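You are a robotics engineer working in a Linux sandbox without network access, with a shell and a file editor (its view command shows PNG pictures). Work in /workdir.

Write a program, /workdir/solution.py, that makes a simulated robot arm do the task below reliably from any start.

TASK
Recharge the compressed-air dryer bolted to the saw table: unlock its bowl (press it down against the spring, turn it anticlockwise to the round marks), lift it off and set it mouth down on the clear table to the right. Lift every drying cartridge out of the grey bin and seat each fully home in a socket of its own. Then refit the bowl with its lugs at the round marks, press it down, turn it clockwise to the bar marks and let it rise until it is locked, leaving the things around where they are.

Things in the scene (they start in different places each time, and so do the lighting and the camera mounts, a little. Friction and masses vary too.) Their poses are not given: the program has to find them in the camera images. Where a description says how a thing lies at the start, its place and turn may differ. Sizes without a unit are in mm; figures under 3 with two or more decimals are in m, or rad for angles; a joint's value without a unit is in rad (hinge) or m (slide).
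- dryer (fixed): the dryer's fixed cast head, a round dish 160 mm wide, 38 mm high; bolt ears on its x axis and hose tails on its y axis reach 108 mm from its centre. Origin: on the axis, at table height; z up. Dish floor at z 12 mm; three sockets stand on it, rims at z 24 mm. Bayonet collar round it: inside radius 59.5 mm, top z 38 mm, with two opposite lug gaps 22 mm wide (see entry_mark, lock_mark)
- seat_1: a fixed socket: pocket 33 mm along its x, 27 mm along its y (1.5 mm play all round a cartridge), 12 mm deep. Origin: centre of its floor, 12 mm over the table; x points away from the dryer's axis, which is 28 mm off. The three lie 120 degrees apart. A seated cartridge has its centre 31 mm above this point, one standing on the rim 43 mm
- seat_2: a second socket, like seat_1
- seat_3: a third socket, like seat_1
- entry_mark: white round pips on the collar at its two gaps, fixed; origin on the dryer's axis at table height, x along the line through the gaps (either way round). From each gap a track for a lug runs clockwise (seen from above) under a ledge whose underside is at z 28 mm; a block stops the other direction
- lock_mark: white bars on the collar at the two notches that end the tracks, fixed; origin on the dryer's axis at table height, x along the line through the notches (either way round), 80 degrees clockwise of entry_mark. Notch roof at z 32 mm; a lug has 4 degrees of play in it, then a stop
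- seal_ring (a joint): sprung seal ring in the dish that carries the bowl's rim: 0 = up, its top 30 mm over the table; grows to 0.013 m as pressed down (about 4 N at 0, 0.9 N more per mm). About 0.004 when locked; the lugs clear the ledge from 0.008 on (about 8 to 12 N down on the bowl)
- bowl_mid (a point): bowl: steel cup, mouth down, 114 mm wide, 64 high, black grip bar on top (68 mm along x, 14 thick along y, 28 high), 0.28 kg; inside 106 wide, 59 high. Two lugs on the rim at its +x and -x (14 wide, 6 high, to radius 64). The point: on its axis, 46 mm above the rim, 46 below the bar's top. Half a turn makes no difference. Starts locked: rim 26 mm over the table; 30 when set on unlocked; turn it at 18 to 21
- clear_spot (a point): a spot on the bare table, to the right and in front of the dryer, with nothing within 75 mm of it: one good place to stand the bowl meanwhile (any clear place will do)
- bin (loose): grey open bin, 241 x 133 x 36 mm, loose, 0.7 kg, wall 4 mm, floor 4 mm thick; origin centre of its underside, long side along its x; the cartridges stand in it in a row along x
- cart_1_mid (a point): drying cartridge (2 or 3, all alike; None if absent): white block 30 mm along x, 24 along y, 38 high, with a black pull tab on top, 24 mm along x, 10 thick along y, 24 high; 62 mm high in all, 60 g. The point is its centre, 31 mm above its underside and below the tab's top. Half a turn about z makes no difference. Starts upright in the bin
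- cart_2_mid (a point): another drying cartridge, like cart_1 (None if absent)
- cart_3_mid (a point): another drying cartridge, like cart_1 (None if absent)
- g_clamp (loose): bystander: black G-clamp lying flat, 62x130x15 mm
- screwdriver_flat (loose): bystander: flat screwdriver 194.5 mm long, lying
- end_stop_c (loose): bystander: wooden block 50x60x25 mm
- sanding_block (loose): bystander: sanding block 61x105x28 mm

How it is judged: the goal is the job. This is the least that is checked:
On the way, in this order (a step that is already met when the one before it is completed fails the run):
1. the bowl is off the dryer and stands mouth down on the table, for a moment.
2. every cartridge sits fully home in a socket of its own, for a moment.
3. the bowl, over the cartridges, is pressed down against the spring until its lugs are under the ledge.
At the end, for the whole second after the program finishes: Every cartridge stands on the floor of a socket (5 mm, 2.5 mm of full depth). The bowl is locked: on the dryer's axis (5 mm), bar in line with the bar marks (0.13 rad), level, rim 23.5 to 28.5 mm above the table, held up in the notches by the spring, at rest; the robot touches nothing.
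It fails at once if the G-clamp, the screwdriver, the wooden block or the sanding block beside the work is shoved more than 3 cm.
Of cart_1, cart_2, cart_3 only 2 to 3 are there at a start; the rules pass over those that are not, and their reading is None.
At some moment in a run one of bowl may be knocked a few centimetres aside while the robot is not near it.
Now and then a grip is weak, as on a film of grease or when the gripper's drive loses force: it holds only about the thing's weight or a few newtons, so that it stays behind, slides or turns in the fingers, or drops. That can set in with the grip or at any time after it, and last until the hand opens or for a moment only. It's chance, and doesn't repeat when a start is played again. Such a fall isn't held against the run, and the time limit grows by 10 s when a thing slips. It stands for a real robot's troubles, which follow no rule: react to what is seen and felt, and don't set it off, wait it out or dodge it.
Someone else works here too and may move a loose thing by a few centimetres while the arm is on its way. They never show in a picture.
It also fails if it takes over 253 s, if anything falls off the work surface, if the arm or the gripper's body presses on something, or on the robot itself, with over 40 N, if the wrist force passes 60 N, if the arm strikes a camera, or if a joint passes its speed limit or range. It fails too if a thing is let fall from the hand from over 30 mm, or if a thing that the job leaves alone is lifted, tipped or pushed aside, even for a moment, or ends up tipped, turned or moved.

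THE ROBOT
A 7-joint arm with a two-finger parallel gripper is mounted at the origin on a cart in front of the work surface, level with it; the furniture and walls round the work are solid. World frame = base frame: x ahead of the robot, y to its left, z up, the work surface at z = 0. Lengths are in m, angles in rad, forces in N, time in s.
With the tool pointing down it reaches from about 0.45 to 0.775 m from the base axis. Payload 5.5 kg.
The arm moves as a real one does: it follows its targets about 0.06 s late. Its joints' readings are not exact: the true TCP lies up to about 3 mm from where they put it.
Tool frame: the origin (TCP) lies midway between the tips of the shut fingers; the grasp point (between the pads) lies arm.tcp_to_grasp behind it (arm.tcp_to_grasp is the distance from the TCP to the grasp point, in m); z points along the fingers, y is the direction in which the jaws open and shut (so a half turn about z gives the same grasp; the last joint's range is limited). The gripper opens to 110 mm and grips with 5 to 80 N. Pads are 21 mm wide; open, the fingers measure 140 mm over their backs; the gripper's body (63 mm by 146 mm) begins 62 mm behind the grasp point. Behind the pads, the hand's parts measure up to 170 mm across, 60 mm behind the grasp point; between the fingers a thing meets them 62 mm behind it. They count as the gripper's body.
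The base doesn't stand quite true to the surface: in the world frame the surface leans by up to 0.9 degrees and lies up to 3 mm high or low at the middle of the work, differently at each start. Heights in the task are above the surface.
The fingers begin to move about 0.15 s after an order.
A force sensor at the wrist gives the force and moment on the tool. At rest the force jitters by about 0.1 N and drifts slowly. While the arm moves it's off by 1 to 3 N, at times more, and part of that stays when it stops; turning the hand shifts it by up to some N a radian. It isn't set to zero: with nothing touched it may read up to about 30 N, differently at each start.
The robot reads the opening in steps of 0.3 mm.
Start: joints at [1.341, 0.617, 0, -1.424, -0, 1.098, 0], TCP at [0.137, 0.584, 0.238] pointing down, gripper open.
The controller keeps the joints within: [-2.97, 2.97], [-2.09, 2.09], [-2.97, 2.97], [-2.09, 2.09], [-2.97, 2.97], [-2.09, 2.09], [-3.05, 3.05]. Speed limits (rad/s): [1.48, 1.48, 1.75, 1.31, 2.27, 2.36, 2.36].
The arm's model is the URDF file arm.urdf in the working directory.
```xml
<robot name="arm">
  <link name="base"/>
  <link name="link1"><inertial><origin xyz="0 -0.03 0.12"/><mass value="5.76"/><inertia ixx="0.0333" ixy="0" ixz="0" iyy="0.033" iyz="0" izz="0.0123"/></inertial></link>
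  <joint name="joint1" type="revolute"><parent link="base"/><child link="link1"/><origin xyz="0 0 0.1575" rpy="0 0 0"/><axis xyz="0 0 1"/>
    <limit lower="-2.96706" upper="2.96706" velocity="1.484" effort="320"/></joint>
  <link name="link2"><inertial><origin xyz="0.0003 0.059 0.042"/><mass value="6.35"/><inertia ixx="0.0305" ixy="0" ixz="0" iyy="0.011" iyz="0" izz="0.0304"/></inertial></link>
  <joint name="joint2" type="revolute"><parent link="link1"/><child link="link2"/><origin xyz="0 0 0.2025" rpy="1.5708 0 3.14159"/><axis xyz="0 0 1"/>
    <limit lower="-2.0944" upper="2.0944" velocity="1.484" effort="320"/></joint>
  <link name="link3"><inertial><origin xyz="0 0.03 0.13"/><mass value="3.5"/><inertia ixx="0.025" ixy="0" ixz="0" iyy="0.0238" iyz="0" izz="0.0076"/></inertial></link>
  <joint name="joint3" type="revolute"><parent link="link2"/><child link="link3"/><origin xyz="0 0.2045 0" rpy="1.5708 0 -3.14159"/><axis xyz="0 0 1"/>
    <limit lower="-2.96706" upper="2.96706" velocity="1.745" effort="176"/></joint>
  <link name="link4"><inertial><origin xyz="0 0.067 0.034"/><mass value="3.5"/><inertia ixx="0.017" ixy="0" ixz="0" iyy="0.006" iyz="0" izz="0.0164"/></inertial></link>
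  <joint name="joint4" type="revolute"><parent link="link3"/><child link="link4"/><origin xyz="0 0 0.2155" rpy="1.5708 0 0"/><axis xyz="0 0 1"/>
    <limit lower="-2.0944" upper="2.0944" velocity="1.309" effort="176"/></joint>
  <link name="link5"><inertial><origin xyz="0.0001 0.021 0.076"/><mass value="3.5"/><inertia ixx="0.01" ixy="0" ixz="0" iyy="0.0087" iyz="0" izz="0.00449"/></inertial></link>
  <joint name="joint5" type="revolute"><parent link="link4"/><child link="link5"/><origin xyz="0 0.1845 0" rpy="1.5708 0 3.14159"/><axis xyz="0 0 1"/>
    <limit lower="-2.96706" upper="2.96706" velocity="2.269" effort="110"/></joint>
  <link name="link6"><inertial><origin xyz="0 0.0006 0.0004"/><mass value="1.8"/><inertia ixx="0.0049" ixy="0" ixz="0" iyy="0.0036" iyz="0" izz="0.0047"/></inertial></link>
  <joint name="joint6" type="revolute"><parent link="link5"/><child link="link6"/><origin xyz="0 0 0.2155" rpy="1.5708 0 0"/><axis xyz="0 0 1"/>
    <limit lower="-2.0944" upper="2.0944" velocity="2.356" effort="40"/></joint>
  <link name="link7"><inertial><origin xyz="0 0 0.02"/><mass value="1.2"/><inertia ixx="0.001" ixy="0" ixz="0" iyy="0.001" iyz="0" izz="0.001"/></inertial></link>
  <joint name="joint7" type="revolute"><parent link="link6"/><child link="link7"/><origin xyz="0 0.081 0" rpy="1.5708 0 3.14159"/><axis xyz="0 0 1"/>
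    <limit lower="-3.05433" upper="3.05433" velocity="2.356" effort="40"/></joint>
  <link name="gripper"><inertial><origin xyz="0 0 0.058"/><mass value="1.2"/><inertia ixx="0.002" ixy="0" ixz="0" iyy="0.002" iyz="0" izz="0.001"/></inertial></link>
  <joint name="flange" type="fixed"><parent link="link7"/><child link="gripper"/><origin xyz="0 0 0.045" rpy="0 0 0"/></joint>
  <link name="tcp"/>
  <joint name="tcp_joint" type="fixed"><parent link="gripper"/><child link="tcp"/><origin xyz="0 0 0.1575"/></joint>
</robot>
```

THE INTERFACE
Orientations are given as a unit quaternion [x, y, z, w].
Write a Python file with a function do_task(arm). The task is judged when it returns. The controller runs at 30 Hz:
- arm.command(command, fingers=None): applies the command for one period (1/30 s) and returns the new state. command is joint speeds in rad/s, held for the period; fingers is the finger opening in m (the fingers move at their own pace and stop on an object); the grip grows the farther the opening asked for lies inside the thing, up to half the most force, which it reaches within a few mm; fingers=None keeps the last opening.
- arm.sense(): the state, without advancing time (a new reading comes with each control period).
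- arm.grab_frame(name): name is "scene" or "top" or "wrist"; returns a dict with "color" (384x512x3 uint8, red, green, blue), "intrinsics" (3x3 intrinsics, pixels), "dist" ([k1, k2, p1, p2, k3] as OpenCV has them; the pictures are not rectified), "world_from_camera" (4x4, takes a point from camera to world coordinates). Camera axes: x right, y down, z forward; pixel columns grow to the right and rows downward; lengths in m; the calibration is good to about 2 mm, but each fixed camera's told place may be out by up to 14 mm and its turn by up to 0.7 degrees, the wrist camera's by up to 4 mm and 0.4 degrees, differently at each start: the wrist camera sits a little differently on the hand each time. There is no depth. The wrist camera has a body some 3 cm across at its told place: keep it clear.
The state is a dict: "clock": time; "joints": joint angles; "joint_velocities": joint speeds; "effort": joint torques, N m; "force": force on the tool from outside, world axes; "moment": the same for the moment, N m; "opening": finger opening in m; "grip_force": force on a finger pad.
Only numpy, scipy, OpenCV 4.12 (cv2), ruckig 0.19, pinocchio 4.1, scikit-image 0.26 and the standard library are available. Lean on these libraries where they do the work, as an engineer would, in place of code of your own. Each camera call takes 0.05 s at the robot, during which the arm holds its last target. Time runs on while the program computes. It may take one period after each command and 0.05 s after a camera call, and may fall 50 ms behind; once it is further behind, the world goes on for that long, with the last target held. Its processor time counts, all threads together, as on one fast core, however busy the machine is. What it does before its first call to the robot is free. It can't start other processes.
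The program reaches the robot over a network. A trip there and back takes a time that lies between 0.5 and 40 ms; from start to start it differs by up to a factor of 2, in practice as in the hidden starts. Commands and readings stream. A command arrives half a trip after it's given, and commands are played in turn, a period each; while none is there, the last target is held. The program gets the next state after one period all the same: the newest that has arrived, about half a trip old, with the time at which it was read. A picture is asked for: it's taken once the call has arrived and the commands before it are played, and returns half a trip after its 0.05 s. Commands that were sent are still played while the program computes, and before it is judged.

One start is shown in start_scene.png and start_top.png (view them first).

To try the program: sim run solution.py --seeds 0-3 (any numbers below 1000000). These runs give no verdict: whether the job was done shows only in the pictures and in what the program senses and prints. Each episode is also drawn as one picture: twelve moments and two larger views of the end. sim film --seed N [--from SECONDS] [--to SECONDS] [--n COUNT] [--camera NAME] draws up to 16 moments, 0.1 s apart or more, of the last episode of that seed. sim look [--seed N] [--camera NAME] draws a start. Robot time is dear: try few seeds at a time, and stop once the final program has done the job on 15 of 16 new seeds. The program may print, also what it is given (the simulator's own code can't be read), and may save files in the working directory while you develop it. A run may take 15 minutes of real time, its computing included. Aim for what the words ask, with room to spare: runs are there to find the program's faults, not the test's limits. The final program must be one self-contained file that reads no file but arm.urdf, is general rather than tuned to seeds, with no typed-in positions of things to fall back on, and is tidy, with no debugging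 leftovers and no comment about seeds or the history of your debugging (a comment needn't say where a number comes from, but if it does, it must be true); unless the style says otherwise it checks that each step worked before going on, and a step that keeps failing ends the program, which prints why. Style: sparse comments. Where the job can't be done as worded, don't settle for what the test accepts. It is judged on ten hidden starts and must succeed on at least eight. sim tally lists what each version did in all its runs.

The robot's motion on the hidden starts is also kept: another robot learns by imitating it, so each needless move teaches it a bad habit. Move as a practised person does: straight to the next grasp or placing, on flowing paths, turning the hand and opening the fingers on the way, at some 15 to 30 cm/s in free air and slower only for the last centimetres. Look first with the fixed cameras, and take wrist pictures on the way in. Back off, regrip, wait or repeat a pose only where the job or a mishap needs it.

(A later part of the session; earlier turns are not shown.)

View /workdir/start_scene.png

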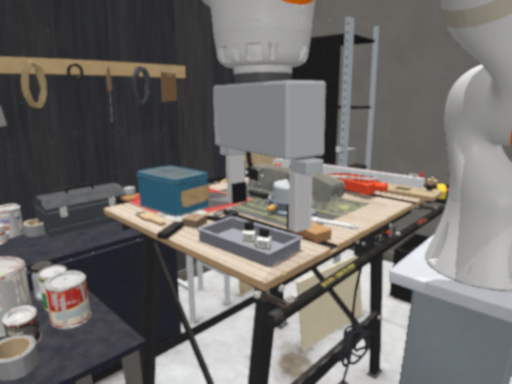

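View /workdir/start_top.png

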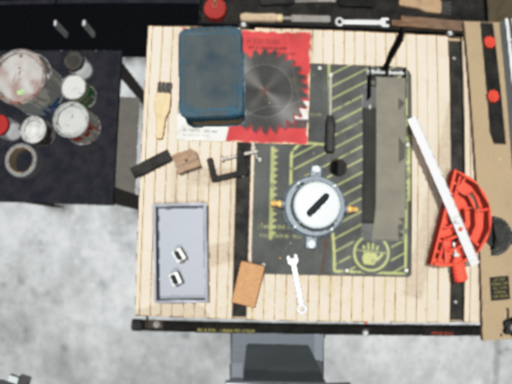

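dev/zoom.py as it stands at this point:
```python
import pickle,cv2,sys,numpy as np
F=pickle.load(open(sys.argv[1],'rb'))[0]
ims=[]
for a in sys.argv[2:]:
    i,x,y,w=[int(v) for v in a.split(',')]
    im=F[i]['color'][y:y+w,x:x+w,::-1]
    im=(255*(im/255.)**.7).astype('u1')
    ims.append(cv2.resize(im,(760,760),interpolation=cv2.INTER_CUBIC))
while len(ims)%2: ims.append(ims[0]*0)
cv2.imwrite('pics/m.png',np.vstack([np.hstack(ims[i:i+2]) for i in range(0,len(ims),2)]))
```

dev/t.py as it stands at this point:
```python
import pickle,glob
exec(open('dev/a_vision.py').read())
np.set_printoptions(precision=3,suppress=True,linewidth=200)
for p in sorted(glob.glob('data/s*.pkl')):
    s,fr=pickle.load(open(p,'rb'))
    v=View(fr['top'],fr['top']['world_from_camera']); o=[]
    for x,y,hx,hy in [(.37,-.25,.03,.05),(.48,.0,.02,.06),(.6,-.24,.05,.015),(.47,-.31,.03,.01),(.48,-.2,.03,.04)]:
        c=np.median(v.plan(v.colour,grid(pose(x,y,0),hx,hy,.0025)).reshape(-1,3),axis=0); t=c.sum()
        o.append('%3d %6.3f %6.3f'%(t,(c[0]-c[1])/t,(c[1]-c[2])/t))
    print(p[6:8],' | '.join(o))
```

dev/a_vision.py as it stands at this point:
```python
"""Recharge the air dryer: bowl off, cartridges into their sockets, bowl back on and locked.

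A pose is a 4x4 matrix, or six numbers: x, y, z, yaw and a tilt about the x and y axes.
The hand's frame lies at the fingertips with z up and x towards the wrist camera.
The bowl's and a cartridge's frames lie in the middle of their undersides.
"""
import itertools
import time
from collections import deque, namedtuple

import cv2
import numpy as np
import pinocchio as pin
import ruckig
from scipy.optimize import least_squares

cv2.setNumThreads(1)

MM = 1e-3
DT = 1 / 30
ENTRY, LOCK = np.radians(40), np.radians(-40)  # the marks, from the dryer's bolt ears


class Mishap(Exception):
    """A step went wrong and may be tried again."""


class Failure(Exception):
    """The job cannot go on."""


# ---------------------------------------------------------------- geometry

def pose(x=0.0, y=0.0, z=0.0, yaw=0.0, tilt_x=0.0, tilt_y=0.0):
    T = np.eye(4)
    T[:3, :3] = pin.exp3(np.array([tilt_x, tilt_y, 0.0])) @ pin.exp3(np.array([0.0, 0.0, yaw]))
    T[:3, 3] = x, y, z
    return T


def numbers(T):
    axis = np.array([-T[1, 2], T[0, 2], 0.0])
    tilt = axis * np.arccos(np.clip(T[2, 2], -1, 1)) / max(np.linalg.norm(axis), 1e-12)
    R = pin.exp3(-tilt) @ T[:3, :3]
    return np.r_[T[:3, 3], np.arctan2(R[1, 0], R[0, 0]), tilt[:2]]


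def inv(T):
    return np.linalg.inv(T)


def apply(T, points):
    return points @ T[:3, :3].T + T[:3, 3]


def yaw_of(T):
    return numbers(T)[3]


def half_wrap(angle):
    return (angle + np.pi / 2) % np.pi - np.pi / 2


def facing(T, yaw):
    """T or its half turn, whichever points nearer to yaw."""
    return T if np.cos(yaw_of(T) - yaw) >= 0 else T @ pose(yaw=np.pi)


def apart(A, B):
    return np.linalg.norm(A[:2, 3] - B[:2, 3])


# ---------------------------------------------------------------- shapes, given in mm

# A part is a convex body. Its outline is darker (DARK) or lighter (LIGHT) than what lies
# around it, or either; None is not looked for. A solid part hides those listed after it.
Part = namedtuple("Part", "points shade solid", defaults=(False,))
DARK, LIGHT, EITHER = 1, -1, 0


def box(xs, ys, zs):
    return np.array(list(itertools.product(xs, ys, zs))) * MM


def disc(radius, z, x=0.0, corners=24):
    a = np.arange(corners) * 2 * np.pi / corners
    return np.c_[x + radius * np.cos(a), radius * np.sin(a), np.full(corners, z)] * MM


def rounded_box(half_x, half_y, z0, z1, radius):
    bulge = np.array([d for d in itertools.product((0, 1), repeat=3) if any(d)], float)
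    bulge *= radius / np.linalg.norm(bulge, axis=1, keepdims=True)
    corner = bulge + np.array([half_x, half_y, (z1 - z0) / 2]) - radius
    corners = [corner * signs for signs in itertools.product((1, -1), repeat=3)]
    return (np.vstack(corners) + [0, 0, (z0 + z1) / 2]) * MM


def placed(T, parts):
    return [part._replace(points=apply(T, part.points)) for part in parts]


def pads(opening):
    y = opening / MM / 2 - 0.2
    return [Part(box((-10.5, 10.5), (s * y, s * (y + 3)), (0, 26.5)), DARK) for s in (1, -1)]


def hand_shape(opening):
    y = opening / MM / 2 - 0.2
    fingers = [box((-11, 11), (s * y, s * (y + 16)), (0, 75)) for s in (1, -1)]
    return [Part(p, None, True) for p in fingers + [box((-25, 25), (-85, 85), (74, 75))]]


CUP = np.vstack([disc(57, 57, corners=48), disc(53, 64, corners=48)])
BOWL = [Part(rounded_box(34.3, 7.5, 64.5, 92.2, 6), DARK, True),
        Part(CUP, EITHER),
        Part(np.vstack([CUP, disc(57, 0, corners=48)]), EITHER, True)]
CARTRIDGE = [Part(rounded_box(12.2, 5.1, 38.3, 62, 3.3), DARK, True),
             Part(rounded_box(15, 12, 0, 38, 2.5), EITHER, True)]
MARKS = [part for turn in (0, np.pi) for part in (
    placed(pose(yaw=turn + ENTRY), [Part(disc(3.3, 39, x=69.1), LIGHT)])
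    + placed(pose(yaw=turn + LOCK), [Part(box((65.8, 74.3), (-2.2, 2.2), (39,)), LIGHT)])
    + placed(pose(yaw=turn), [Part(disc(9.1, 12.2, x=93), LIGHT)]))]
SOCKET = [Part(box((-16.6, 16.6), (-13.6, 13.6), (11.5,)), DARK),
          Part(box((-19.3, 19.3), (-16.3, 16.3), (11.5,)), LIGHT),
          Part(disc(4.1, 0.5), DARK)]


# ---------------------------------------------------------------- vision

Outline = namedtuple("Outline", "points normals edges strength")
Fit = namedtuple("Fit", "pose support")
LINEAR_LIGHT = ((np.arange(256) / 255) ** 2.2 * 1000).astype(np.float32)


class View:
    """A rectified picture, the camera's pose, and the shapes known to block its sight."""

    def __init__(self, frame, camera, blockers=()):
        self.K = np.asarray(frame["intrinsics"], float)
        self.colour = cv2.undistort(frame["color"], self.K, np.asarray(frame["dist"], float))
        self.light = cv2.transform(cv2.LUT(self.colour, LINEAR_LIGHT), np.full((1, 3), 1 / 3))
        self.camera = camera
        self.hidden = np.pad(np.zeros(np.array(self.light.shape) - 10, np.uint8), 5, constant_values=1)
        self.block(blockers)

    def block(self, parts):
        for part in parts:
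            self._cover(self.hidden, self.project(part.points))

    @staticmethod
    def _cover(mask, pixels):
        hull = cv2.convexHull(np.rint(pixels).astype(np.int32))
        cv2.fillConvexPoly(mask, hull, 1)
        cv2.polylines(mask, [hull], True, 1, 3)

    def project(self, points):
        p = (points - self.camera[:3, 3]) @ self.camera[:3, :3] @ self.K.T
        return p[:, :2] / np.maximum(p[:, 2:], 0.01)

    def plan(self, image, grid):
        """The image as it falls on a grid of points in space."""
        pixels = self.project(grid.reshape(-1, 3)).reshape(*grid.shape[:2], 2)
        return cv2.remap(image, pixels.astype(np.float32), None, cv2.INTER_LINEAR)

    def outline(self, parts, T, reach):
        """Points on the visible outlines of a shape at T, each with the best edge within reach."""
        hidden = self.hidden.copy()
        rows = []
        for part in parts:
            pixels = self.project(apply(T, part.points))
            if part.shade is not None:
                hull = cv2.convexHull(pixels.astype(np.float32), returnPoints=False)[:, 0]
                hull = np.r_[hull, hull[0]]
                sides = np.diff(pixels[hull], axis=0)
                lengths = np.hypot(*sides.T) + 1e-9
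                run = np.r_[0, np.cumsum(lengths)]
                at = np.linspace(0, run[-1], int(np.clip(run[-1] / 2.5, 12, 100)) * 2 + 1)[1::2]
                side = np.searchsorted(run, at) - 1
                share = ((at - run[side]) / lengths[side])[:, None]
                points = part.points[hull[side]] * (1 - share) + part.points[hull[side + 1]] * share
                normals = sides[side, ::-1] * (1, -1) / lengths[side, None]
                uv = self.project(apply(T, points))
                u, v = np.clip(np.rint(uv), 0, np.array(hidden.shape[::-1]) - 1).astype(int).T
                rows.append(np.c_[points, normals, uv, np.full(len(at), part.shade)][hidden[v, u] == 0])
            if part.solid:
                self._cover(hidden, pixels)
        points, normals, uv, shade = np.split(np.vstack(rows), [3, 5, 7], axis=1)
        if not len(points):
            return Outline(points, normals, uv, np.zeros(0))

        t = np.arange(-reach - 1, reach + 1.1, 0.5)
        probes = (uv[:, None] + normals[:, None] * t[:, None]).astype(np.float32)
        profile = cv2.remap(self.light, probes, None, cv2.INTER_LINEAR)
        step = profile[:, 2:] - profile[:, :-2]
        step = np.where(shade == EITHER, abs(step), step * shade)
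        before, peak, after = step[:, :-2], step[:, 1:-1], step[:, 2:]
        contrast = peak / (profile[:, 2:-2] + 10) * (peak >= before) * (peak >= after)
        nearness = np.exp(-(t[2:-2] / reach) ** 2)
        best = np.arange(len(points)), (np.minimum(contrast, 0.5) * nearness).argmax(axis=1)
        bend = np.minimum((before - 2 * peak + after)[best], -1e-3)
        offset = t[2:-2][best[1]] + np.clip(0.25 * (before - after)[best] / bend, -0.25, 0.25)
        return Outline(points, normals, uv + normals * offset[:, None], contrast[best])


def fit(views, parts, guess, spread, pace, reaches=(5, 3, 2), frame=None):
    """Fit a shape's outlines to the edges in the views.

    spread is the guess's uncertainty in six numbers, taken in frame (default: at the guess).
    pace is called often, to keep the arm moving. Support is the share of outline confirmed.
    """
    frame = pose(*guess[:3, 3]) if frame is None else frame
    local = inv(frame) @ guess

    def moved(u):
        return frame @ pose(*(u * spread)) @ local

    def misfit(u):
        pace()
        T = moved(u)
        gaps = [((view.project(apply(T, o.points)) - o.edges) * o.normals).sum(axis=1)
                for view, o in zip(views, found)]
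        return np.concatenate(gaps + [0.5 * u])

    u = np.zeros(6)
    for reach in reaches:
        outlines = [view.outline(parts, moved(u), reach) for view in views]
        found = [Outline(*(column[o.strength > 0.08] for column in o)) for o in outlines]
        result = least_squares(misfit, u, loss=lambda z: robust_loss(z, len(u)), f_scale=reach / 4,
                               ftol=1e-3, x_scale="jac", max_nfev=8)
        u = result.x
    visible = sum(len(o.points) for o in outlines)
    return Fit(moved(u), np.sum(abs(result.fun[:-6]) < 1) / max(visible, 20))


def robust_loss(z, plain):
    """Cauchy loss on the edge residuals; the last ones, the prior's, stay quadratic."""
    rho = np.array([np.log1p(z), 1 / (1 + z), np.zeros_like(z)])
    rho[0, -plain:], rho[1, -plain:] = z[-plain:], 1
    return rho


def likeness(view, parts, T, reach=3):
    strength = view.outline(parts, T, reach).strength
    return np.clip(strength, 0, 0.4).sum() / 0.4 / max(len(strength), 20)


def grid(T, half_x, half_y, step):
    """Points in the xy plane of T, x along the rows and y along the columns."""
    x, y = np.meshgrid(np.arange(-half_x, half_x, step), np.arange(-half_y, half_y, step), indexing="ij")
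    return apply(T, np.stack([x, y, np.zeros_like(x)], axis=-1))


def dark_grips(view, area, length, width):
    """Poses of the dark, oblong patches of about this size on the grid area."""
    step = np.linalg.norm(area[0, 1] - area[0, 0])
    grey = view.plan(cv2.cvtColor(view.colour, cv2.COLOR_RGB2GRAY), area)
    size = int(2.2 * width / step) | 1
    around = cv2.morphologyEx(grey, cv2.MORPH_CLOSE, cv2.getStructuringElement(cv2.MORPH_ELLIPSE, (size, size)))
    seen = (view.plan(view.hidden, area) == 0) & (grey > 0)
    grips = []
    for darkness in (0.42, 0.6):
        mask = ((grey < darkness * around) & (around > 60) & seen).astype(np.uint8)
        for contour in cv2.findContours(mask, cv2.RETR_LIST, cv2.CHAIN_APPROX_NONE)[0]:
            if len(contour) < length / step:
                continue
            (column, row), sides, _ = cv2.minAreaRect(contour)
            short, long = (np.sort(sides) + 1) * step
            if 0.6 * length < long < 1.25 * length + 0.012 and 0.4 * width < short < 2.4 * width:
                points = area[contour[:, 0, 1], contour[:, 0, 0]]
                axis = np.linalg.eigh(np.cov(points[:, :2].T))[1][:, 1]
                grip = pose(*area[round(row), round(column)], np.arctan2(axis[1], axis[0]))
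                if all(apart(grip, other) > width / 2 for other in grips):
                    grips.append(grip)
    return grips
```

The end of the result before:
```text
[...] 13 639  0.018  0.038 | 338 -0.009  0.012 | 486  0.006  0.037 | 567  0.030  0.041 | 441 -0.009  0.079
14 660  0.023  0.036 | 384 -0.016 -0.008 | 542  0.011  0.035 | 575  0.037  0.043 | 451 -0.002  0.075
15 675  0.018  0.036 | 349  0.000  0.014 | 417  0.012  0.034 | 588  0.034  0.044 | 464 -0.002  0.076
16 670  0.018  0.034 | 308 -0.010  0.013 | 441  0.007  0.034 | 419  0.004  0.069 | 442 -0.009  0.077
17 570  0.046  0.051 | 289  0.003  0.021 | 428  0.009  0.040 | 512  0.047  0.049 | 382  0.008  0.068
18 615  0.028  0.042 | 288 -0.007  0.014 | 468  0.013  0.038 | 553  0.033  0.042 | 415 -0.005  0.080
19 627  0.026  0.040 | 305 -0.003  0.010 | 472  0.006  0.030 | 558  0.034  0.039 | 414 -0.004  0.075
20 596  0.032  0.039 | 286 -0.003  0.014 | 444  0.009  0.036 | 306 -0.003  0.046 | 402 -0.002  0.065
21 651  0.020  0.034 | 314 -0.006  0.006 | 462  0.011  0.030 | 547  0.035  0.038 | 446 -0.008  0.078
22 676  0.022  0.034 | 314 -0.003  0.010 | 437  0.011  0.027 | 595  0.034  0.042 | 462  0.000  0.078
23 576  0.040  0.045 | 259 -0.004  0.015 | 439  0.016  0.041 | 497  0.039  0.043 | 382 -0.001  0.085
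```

```bash
cd /workdir; python3 dev/zoom.py data/p1.pkl 10,200,0,200 13,0,10,220 12,220,140,150 0,330,120,170
```

View /workdir/pics/m.png

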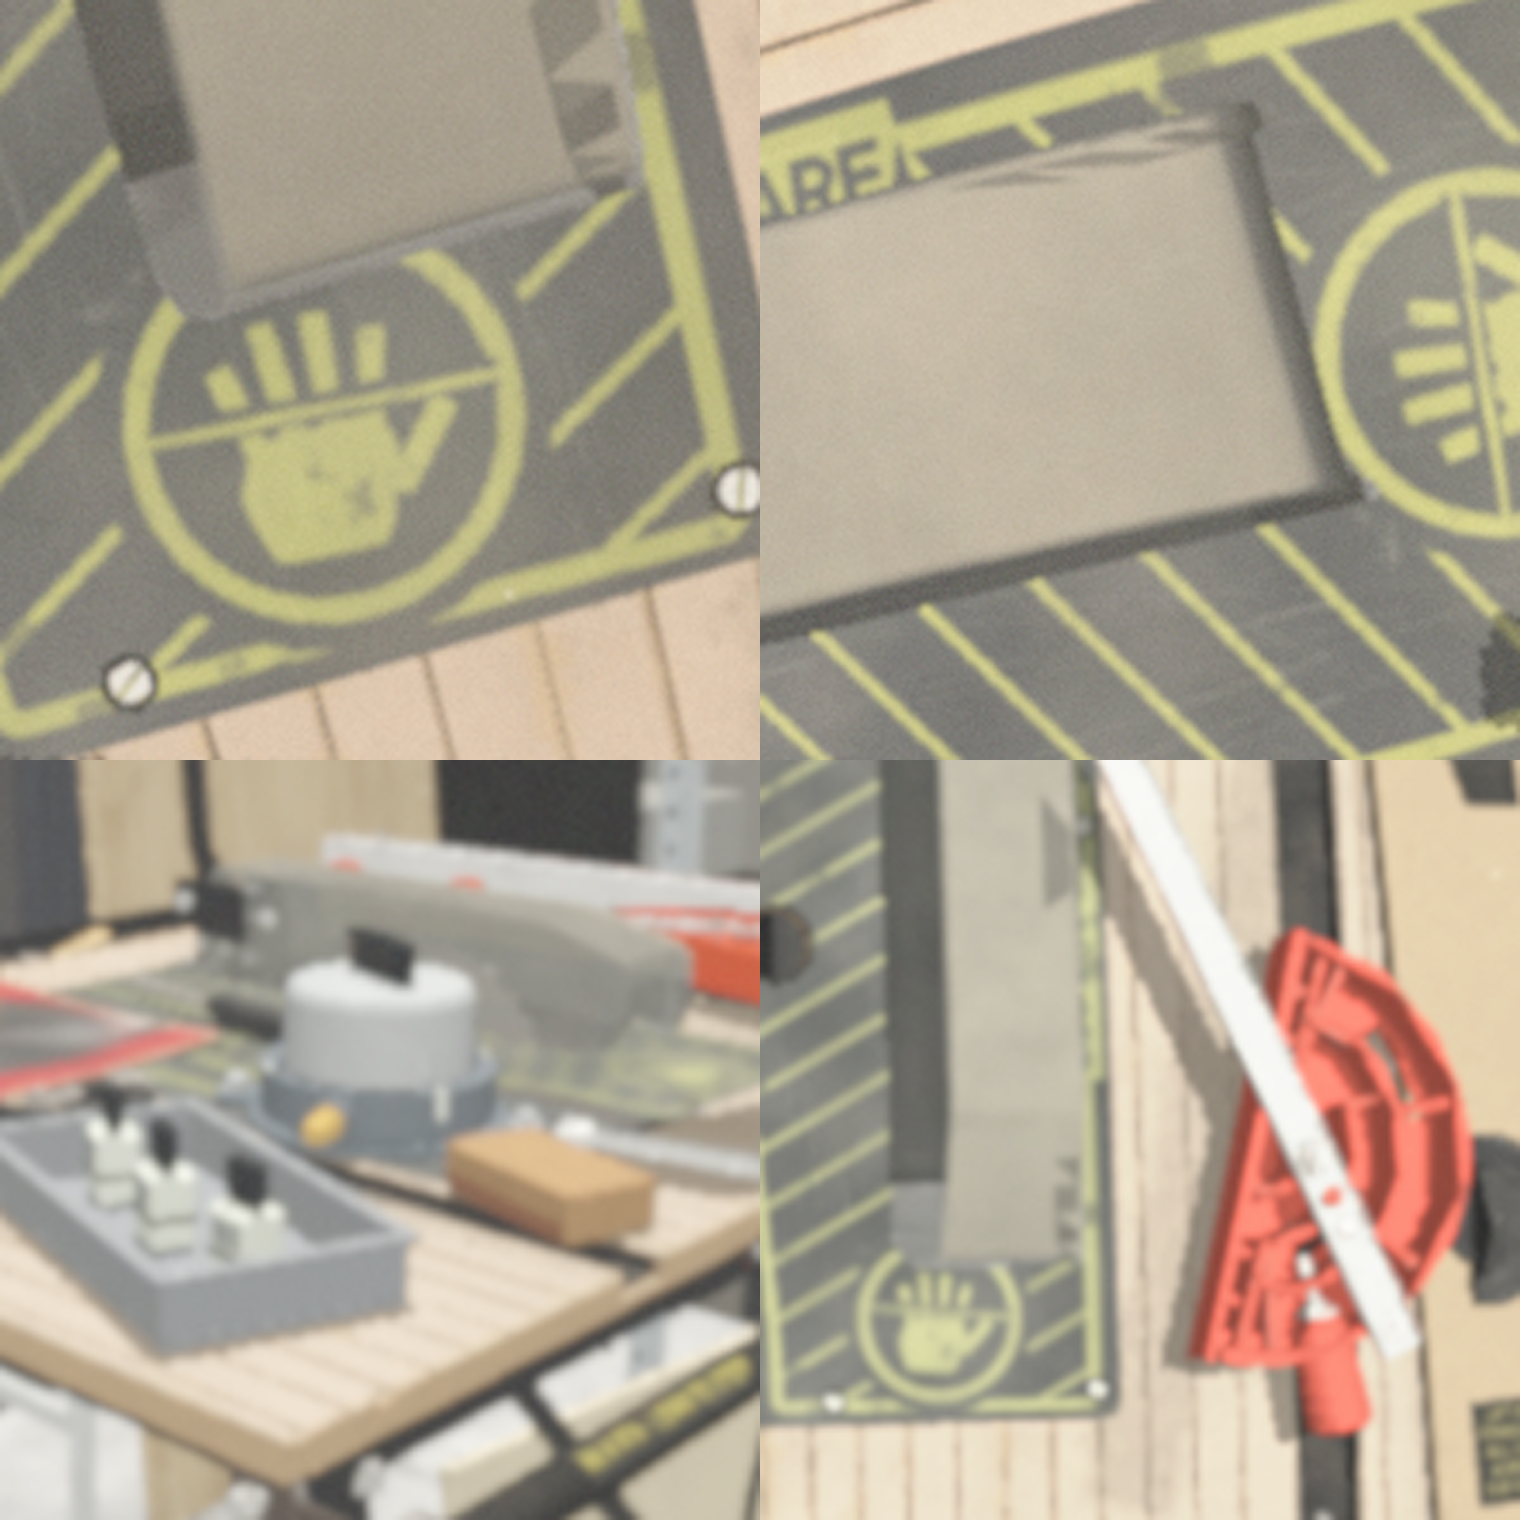

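```bash
cd /workdir; cat > dev/t.py <<'E'
import pickle,glob
exec(open('dev/a_vision.py').read())
np.set_printoptions(precision=3,suppress=True,linewidth=200)
F=pickle.load(open('data/p1.pkl','rb'))[0]
def ray(i,u,v):
    f=F[i]; d=np.r_[cv2.undistortPoints(np.array([[[u,v]]],float),f['intrinsics'],np.array(f['dist']))[0,0],1]; T=f['world_from_camera']; d=T[:3,:3]@d; return T[:3,3],d/np.linalg.norm(d)
def tri(*r):
    A=sum(np.eye(3)-np.outer(d,d) for o,d in r); return np.linalg.solve(A,sum((np.eye(3)-np.outer(d,d))@o for o,d in r))
print(tri(ray(10,200+235/3.8,290/3.8),ray(13,555/3.4545,10+480/3.4545)))
print(tri(ray(10,200+575/3.8,185/3.8),ray(13,470/3.4545,10+145/3.4545)))
for u,v in [(610,915),(450,890),(250,870),(670,935)]:
    o,d=ray(12,220+u/5.067,140+(v-760)/5.067)
    print(o+d*(-.22-o[1])/d[1])
E
OMP_NUM_THREADS=1 python3 dev/t.py
```

```text
[ 0.52  -0.187  0.076]
[ 0.52  -0.255  0.063]
[ 0.561 -0.22   0.081]
[ 0.7  -0.22  0.08]
[ 0.903 -0.22   0.069]
[ 0.513 -0.22   0.075]
```

```bash
cd /workdir; cat > dev/b_find.py <<'E'


def find_grips(view, thing, near, radius):
    """Guessed poses of things of this kind that stand within radius of near, at its height."""
    step = max(thing.width / 8, np.linalg.norm(view.camera[:3, 3] - near[:3, 3]) / view.K[0, 0] * 0.8)
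    middle = (thing.shoulder + thing.top) / 2 + 0.003
    area = grid(near @ pose(z=middle), radius + thing.length, radius + thing.length, step)
    guesses = [pose(*grip[:3, 3], yaw_of(grip), *numbers(near)[4:]) @ pose(z=-middle)
               for grip in dark_grips(view, area, thing.length, thing.width)]
    return [guess for guess in guesses if apart(guess, near) < radius]


def bowl_from_above(view, near, radius):
    guesses = find_grips(view, BOWL, near, radius)
    score, best = max(((likeness(view, BOWL.shape[:2], T, 2), T) for T in guesses),
                      key=lambda pair: pair[0], default=(0, None))
    return best if score > 0.7 else None


def cartridges_from_above(view, near, radius):
    """Black tabs with white all round them and the bin's grey floor beyond."""
    tab = box((-7, 0, 7), (0,), (54,))
    shoulders = [box((-10, -3, 3, 10), (9.5 * s,), (38,)) for s in (1, -1)]
    shoulders += [box((14.5 * s,), (-8, -4, 4, 8), (38,)) for s in (1, -1)]
    scored = []
    for T in find_grips(view, CARTRIDGE, near, radius):
        black = view.plan(view.colour, apply(T, tab)[None]).mean()
        white = view.plan(view.colour, apply(T, np.array(shoulders))).min(axis=2).mean(axis=1)
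        floor = view.plan(view.colour, apply(T, disc(30, 4))[None])[0]
        grey = np.mean(np.ptp(floor, axis=1) < 0.16 * floor.max(axis=1))
        if grey > 0.85 and white.min() > 1.3 * black and white.max() > 110 and reachable(T):
            scored.append((white.max() * white.mean() / black, T))
    kept = []
    for _, T in sorted(scored, key=lambda pair: -pair[0]):
        if all(0.04 < apart(T, other) < 0.21 for other in kept):
            kept.append(T)
    return kept[:3]


def clear_spot(view, dryer):
    """The roomiest place on bare wood or mat, to the right and in front of the dryer."""
    step = 0.0025
    area = grid(pose(*dryer[:3, 3]) @ pose(-0.1, -0.2), 0.25, 0.3, step)
    r, g, b = cv2.split(view.plan(view.colour, area).astype(np.float32))
    bright = r + g + b + 1
    red, yellow = (r - g) / bright, (g - b) / bright
    warm = (red > 0.012) & (red < 0.07) & (yellow > 0.02) & (bright > np.percentile(bright, 60))
    wood_bright, wood_red = np.median(bright[warm]), np.median(red[warm])
    wood = (yellow > 0.018) & (red < 0.075) & ((bright > 0.88 * wood_bright) | (red > 0.85 * wood_red))
    mat = (bright > 0.25 * wood_bright) & (bright < 0.58 * wood_bright) & (abs(red) < 0.03)
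    lettering = (yellow > 0.055) & (red < 0.02)
    taken = cv2.morphologyEx((~(wood | mat | lettering)).astype(np.uint8), cv2.MORPH_OPEN, np.ones((3, 3)))
    _, labels, stats, _ = cv2.connectedComponentsWithStats(taken)
    free = (labels == 0) | (stats[labels, cv2.CC_STAT_AREA] * step ** 2 < 4e-4)  # specks are sunk screws
    room = cv2.distanceTransform(np.pad(free.astype(np.uint8), 1), cv2.DIST_L2, 5)[1:-1, 1:-1] * step
    offset = area[..., :2] - dryer[:2, 3]
    distance = np.linalg.norm(offset, axis=2)
    room[(offset.max(axis=2) > 0) | (distance < 0.2) | (np.linalg.norm(area[..., :2], axis=2) < 0.465)] = 0
    best = np.unravel_index(np.argmax(room - 0.05 * distance), room.shape)
    if room[best] < 0.066:
        raise Failure("there is no clear place for the bowl")
    return area[best][:2]


def reachable(T):
    return 0.42 < np.linalg.norm(T[:2, 3]) < 0.775
E
cat > dev/c_robot.py <<'E'


# ---------------------------------------------------------------- motion

FAST = 0.28
TCP_TO_HAND = np.diag([-1.0, 1.0, -1.0, 1.0])


class Blocked(Mishap):
    """The hand met something."""


class Slipped(Mishap):
    """The thing in the fingers is gone."""


class Stroke:
    """A straight, jerk-limited move. Strokes that overlap in time add up to a rounded path."""

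    def __init__(self, change, speed):
        self.change, self.time = change, 0.0
        sizes = np.array([np.linalg.norm(change[:3]), abs(change[3]), np.linalg.norm(change[4:])]) + 1e-6
        plan = ruckig.InputParameter(1)
        plan.current_position, plan.target_position = [0.0], [1.0]
        plan.max_velocity = [min((speed, 1.3, 0.7) / sizes)]
        plan.max_acceleration = [min((min(8 * speed, 0.9), 4.0, 2.0) / sizes)]
        plan.max_jerk = [7 * plan.max_acceleration[0]]
        self.profile = ruckig.Trajectory(1)
        ruckig.Ruckig(1).calculate(plan, self.profile)

    def done_by(self, later):
        return self.change * self.profile.at_time(min(self.time + later, self.profile.duration))[0][0]

    @property
    def time_left(self):
        return self.profile.duration - self.time


class Robot:
    """Streams joint speeds, and watches the wrist force and the grip at every step."""

    def __init__(self, arm):
        self.arm = arm
        self.model = pin.buildModelFromUrdf("arm.urdf")
        self.data = self.model.createData()
        self.tcp = self.model.getFrameId("tcp")
        self.state = arm.sense()
        self.joints = np.array(self.state["joints"])
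        self.origin = numbers(self.hand)
        self.strokes = []
        self.fingers = None
        self.held_width = None
        self.forces = deque([self.state["force"]], maxlen=9)
        self.jolt_limit = np.inf
        self.last_call = time.process_time()

    def forward(self, joints):
        pin.framesForwardKinematics(self.model, self.data, joints)
        return self.data.oMf[self.tcp].homogeneous @ TCP_TO_HAND

    def inverse(self, T):
        joints = self.joints.copy()
        for _ in range(3):
            now = self.forward(joints)
            error = np.r_[T[:3, 3] - now[:3, 3], pin.log3(T[:3, :3] @ now[:3, :3].T)]
            J = pin.computeFrameJacobian(self.model, self.data, joints, self.tcp, pin.LOCAL_WORLD_ALIGNED)
            J[:, 2] = 0  # the elbow stays up
            joints += np.linalg.lstsq(J, error, rcond=1e-3)[0]
        if np.any(abs(joints) > self.model.upperPositionLimit - 0.015):
            raise Failure("the next pose is out of the arm's reach")
        return joints

    @property
    def hand(self):
        return self.forward(np.array(self.state["joints"]))

    @property
    def goal(self):
        return pose(*(self.origin + sum(stroke.change for stroke in self.strokes)))

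    def target(self, later=0.0):
        return self.origin + sum(stroke.done_by(later) for stroke in self.strokes)

    def send(self, step=DT):
        """Advance the strokes by step, or by less if a joint would be too fast."""
        most = 0.85 * self.model.velocityLimit * DT
        change = self.inverse(pose(*self.target(step))) - self.joints
        excess = max(abs(change) / most)
        if excess > 1:
            step, change = step / excess, change / excess
        for stroke in self.strokes:
            stroke.time += step
        self.origin = self.origin + sum(s.change for s in self.strokes if s.time_left <= 0)
        self.strokes = [s for s in self.strokes if s.time_left > 0]
        self.joints += change
        self.state = self.arm.command(change / DT, self.fingers)
        self.last_call = time.process_time()

    def tick(self):
        self.send()
        jolt = np.linalg.norm(self.state["force"] - np.median(self.forces, axis=0))
        self.forces.append(self.state["force"])
        if jolt > self.jolt_limit:
            self.origin, self.strokes = numbers(self.hand), []
            self.send()
            self.jolt_limit = np.inf
            raise Blocked("the hand met something")
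        if self.held_width and self.state["opening"] < self.held_width - 0.001:
            self.held_width = None
            self.brake()
            raise Slipped("it slipped out of the fingers")

    def brake(self):
        for share in np.linspace(1, 0, 9)[1:-1]:
            self.send(DT * share)
        self.origin, self.strokes = self.target(), []

    def pace(self):
        """Keep the arm moving in the midst of a computation."""
        if time.process_time() - self.last_call > 0.02:
            self.tick()

    def move(self, T, speed=FAST, lead=0.0, jolt=15.0):
        """Go to T and return lead seconds before arriving, so that the next move blends in."""
        self.strokes.append(Stroke(numbers(T) - numbers(self.goal), speed))
        if self.jolt_limit == np.inf:
            self.forces = deque([self.state["force"]], maxlen=9)
        self.jolt_limit = jolt
        self.finish(lead)

    def finish(self, lead=0.0):
        while any(stroke.time_left > lead for stroke in self.strokes):
            self.tick()

    def touch(self, T, speed, lead=0.0, jolt=4.0):
        """Go gently towards T; tell whether something stopped the hand."""
        try:
            self.move(T, speed, lead, jolt)
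        except Blocked:
            return True
        return False

    def work_fingers(self, opening, until):
        self.fingers, self.held_width, self.jolt_limit = opening, None, np.inf
        for _ in range(30):
            self.tick()
            if until(self.state):
                break

    def grip(self, width, squeeze):
        self.work_fingers(width - squeeze, lambda state: state["opening"] < width + 0.0005)
        self.tick()
        self.tick()
        if abs(self.state["opening"] - width) > 0.0009:
            raise Mishap("the fingers did not close on the grip")
        self.held_width = width

    def release(self, opening):
        least = min(opening - 0.001, self.state["opening"] + 0.004)
        self.work_fingers(opening, lambda state: state["opening"] > least)

    def picture(self, name):
        frame = self.arm.grab_frame(name)
        self.state = self.arm.sense()
        self.last_call = time.process_time()
        return frame
E
python3 - <<'E'
s=open('/workdir/dev/a_vision.py').read()
a=s.index('BOWL = [Part'); b=s.index('MARKS = ')
s=s[:a]+'''TAB = Part(rounded_box(12.2, 5.1, 38.3, 62, 3.3), DARK, True)
BLOCK = Part(rounded_box(15, 12, 0, 38, 2.5), EITHER, True)

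# The grip (bar or tab) is length by width and rises from shoulder to top.
Thing = namedtuple("Thing", "name shape length width shoulder top")
BOWL = Thing("bowl", [Part(rounded_box(34.3, 7.5, 64.5, 92.2, 6), DARK, True), Part(CUP, EITHER),
                      Part(np.vstack([CUP, disc(57, 0, corners=48)]), EITHER, True)],
             0.068, 0.014, 0.064, 0.092)
CARTRIDGE = Thing("cartridge", [TAB, BLOCK], 0.024, 0.010, 0.038, 0.062)
'''+s[b:]
s=s.replace("cv2.getStructuringElement(cv2.MORPH_ELLIPSE, (size, size))","np.ones((size, size))")
open('/workdir/dev/a_vision.py','w').write(s)
E
cat > dev/t.py <<'E'
import pickle,glob
exec(open('dev/a_vision.py').read()+open('dev/b_find.py').read()+open('dev/c_robot.py').read())
np.set_printoptions(precision=3,suppress=True,linewidth=200)
truth=[2,3,3,3,3,2,2,3,2,3,2,3,3,2,3,2,2,2,2,3,2,3,3,2]; ims=[]
for p,n in zip(sorted(glob.glob('data/s*.pkl')),truth):
    s,fr=pickle.load(open(p,'rb')); t=time.process_time()
    v=View(fr['top'],fr['top']['world_from_camera'])
    b=bowl_from_above(v,pose(.6,0,.026),.3); t1=time.process_time()
    c=cartridges_from_above(v,pose(.5,0,.004),.5); t2=time.process_time()
    sp=clear_spot(v,b@pose(z=-.026)); t3=time.process_time()
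    print(p[6:8],numbers(b)[:4],len(c)==n,sp,np.diff([t,t1,t2,t3]))
    im=cv2.resize(v.colour[...,::-1],None,fx=1.5,fy=1.5)
    for T in c: cv2.polylines(im,[cv2.convexHull((v.project(apply(T,BLOCK.points))*1.5).astype('i4'))],1,(0,0,255))
    cv2.polylines(im,[(v.project(apply(pose(*sp),disc(64,0)))*1.5).astype('i4')],1,(0,0,255))
    ims.append(im[250:510,190:690])
cv2.imwrite('pics/m.png',np.vstack([np.hstack(ims[i:i+4]) for i in range(0,24,4)]))
for d,sp in [(.5,.28),(.25,.28),(.08,.28),(.03,.28),(.015,.015),(.007,.02),(.002,.28),(0,.28)]:
    s=Stroke(np.r_[d,0,0,0,0,0],sp); T=s.time_left; print(d,T,[(d-s.done_by(max(0,T-l))[0]).round(4) for l in (.05,.1,.15,.2,.25,.3,.4)])
E
OMP_NUM_THREADS=1 python3 dev/t.py
```

View /workdir/pics/m.png

```text
00 [ 0.598 -0.052  0.026  1.949] True [ 0.408 -0.229] [0.495 0.969 0.06 ]
01 [0.546 0.051 0.026 2.757] True [ 0.406 -0.229] [0.544 0.299 0.014]
02 [0.568 0.044 0.026 1.941] True [ 0.415 -0.211] [0.035 0.342 0.014]
03 [ 0.578 -0.028  0.026  2.395] True [ 0.403 -0.281] [0.039 0.122 0.016]
04 [0.592 0.007 0.026 2.307] True [ 0.399 -0.24 ] [0.04  0.234 0.016]
05 [0.587 0.037 0.026 2.203] True [ 0.407 -0.226] [0.042 0.207 0.013]
06 [ 0.519 -0.033  0.026  2.32 ] False [ 0.409 -0.255] [0.031 0.2   0.014]
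07 [0.581 0.041 0.026 2.189] True [ 0.413 -0.231] [0.035 0.246 0.014]
08 [0.56  0.041 0.026 2.708] True [ 0.405 -0.239] [0.04  0.114 0.015]
09 [ 0.584 -0.03   0.026  2.728] True [ 0.427 -0.227] [0.052 0.268 0.016]
10 [ 0.603 -0.017  0.026  2.389] True [ 0.401 -0.237] [0.055 0.136 0.016]
11 [0.53  0.014 0.026 1.968] True [ 0.395 -0.246] [0.041 0.068 0.015]
12 [0.555 0.059 0.026 2.101] True [ 0.407 -0.226] [0.045 0.243 0.015]
13 [0.58  0.039 0.026 2.066] False [ 0.407 -0.226] [0.036 0.197 0.016]
14 [0.544 0.048 0.026 2.28 ] True [ 0.412 -0.217] [0.059 0.174 0.017]
15 [0.582 0.043 0.026 1.985] True [ 0.4   -0.239] [0.051 0.052 0.016]
16 [ 0.586 -0.018  0.026  2.307] False [ 0.396 -0.245] [0.038 0.112 0.015]
17 [0.557 0.027 0.026 2.082] True [ 0.402 -0.235] [0.037 0.193 0.02 ]
18 [0.568 0.04  0.026 2.04 ] True [ 0.418 -0.215] [0.056 0.068 0.014]
19 [0.575 0.059 0.026 2.012] True [ 0.42  -0.209] [0.04  0.178 0.013]
20 [ 0.591 -0.047  0.026  2.471] True [ 0.389 -0.292] [0.032 0.13  0.015]
21 [0.564 0.057 0.026 2.517] True [ 0.417 -0.233] [0.037 0.128 0.013]
22 [ 0.572 -0.012  0.026  2.597] True [ 0.402 -0.234] [0.046 0.231 0.018]
23 [0.581 0.017 0.026 2.041] True [ 0.404 -0.235] [0.033 0.07  0.018]
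0.5 2.239686111111111 [np.float64(0.0001), np.float64(0.001), np.float64(0.0035), np.float64(0.0082), np.float64(0.0151), np.float64(0.0243), np.float64(0.0486)]
0.25 1.346828968253968 [np.float64(0.0001), np.float64(0.001), np.float64(0.0035), np.float64(0.0082), np.float64(0.0151), np.float64(0.0243), np.float64(0.0486)]
0.08 0.7560195709830891 [np.float64(0.0001), np.float64(0.001), np.float64(0.0035), np.float64(0.0082), np.float64(0.0151), np.float64(0.024), np.float64(0.0446)]
0.03 0.5341317406847027 [np.float64(0.0001), np.float64(0.001), np.float64(0.0035), np.float64(0.0078), np.float64(0.0131), np.float64(0.0187), np.float64(0.0275)]
0.015 1.267327908579091 [np.float64(0.0), np.float64(0.0001), np.float64(0.0005), np.float64(0.001), np.float64(0.0017), np.float64(0.0025), np.float64(0.004)]
0.007 0.6173112419124245 [np.float64(0.0), np.float64(0.0002), np.float64(0.0006), np.float64(0.0014), np.float64(0.0023), np.float64(0.0033), np.float64(0.0053)]
0.002 0.2166134931033683 [np.float64(0.0001), np.float64(0.0008), np.float64(0.0017), np.float64(0.002), np.float64(0.002), np.float64(0.002), np.float64(0.002)]
0 0.017189759858523973 [np.float64(0.0), np.float64(0.0), np.float64(0.0), np.float64(0.0), np.float64(0.0), np.float64(0.0), np.float64(0.0)]
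```

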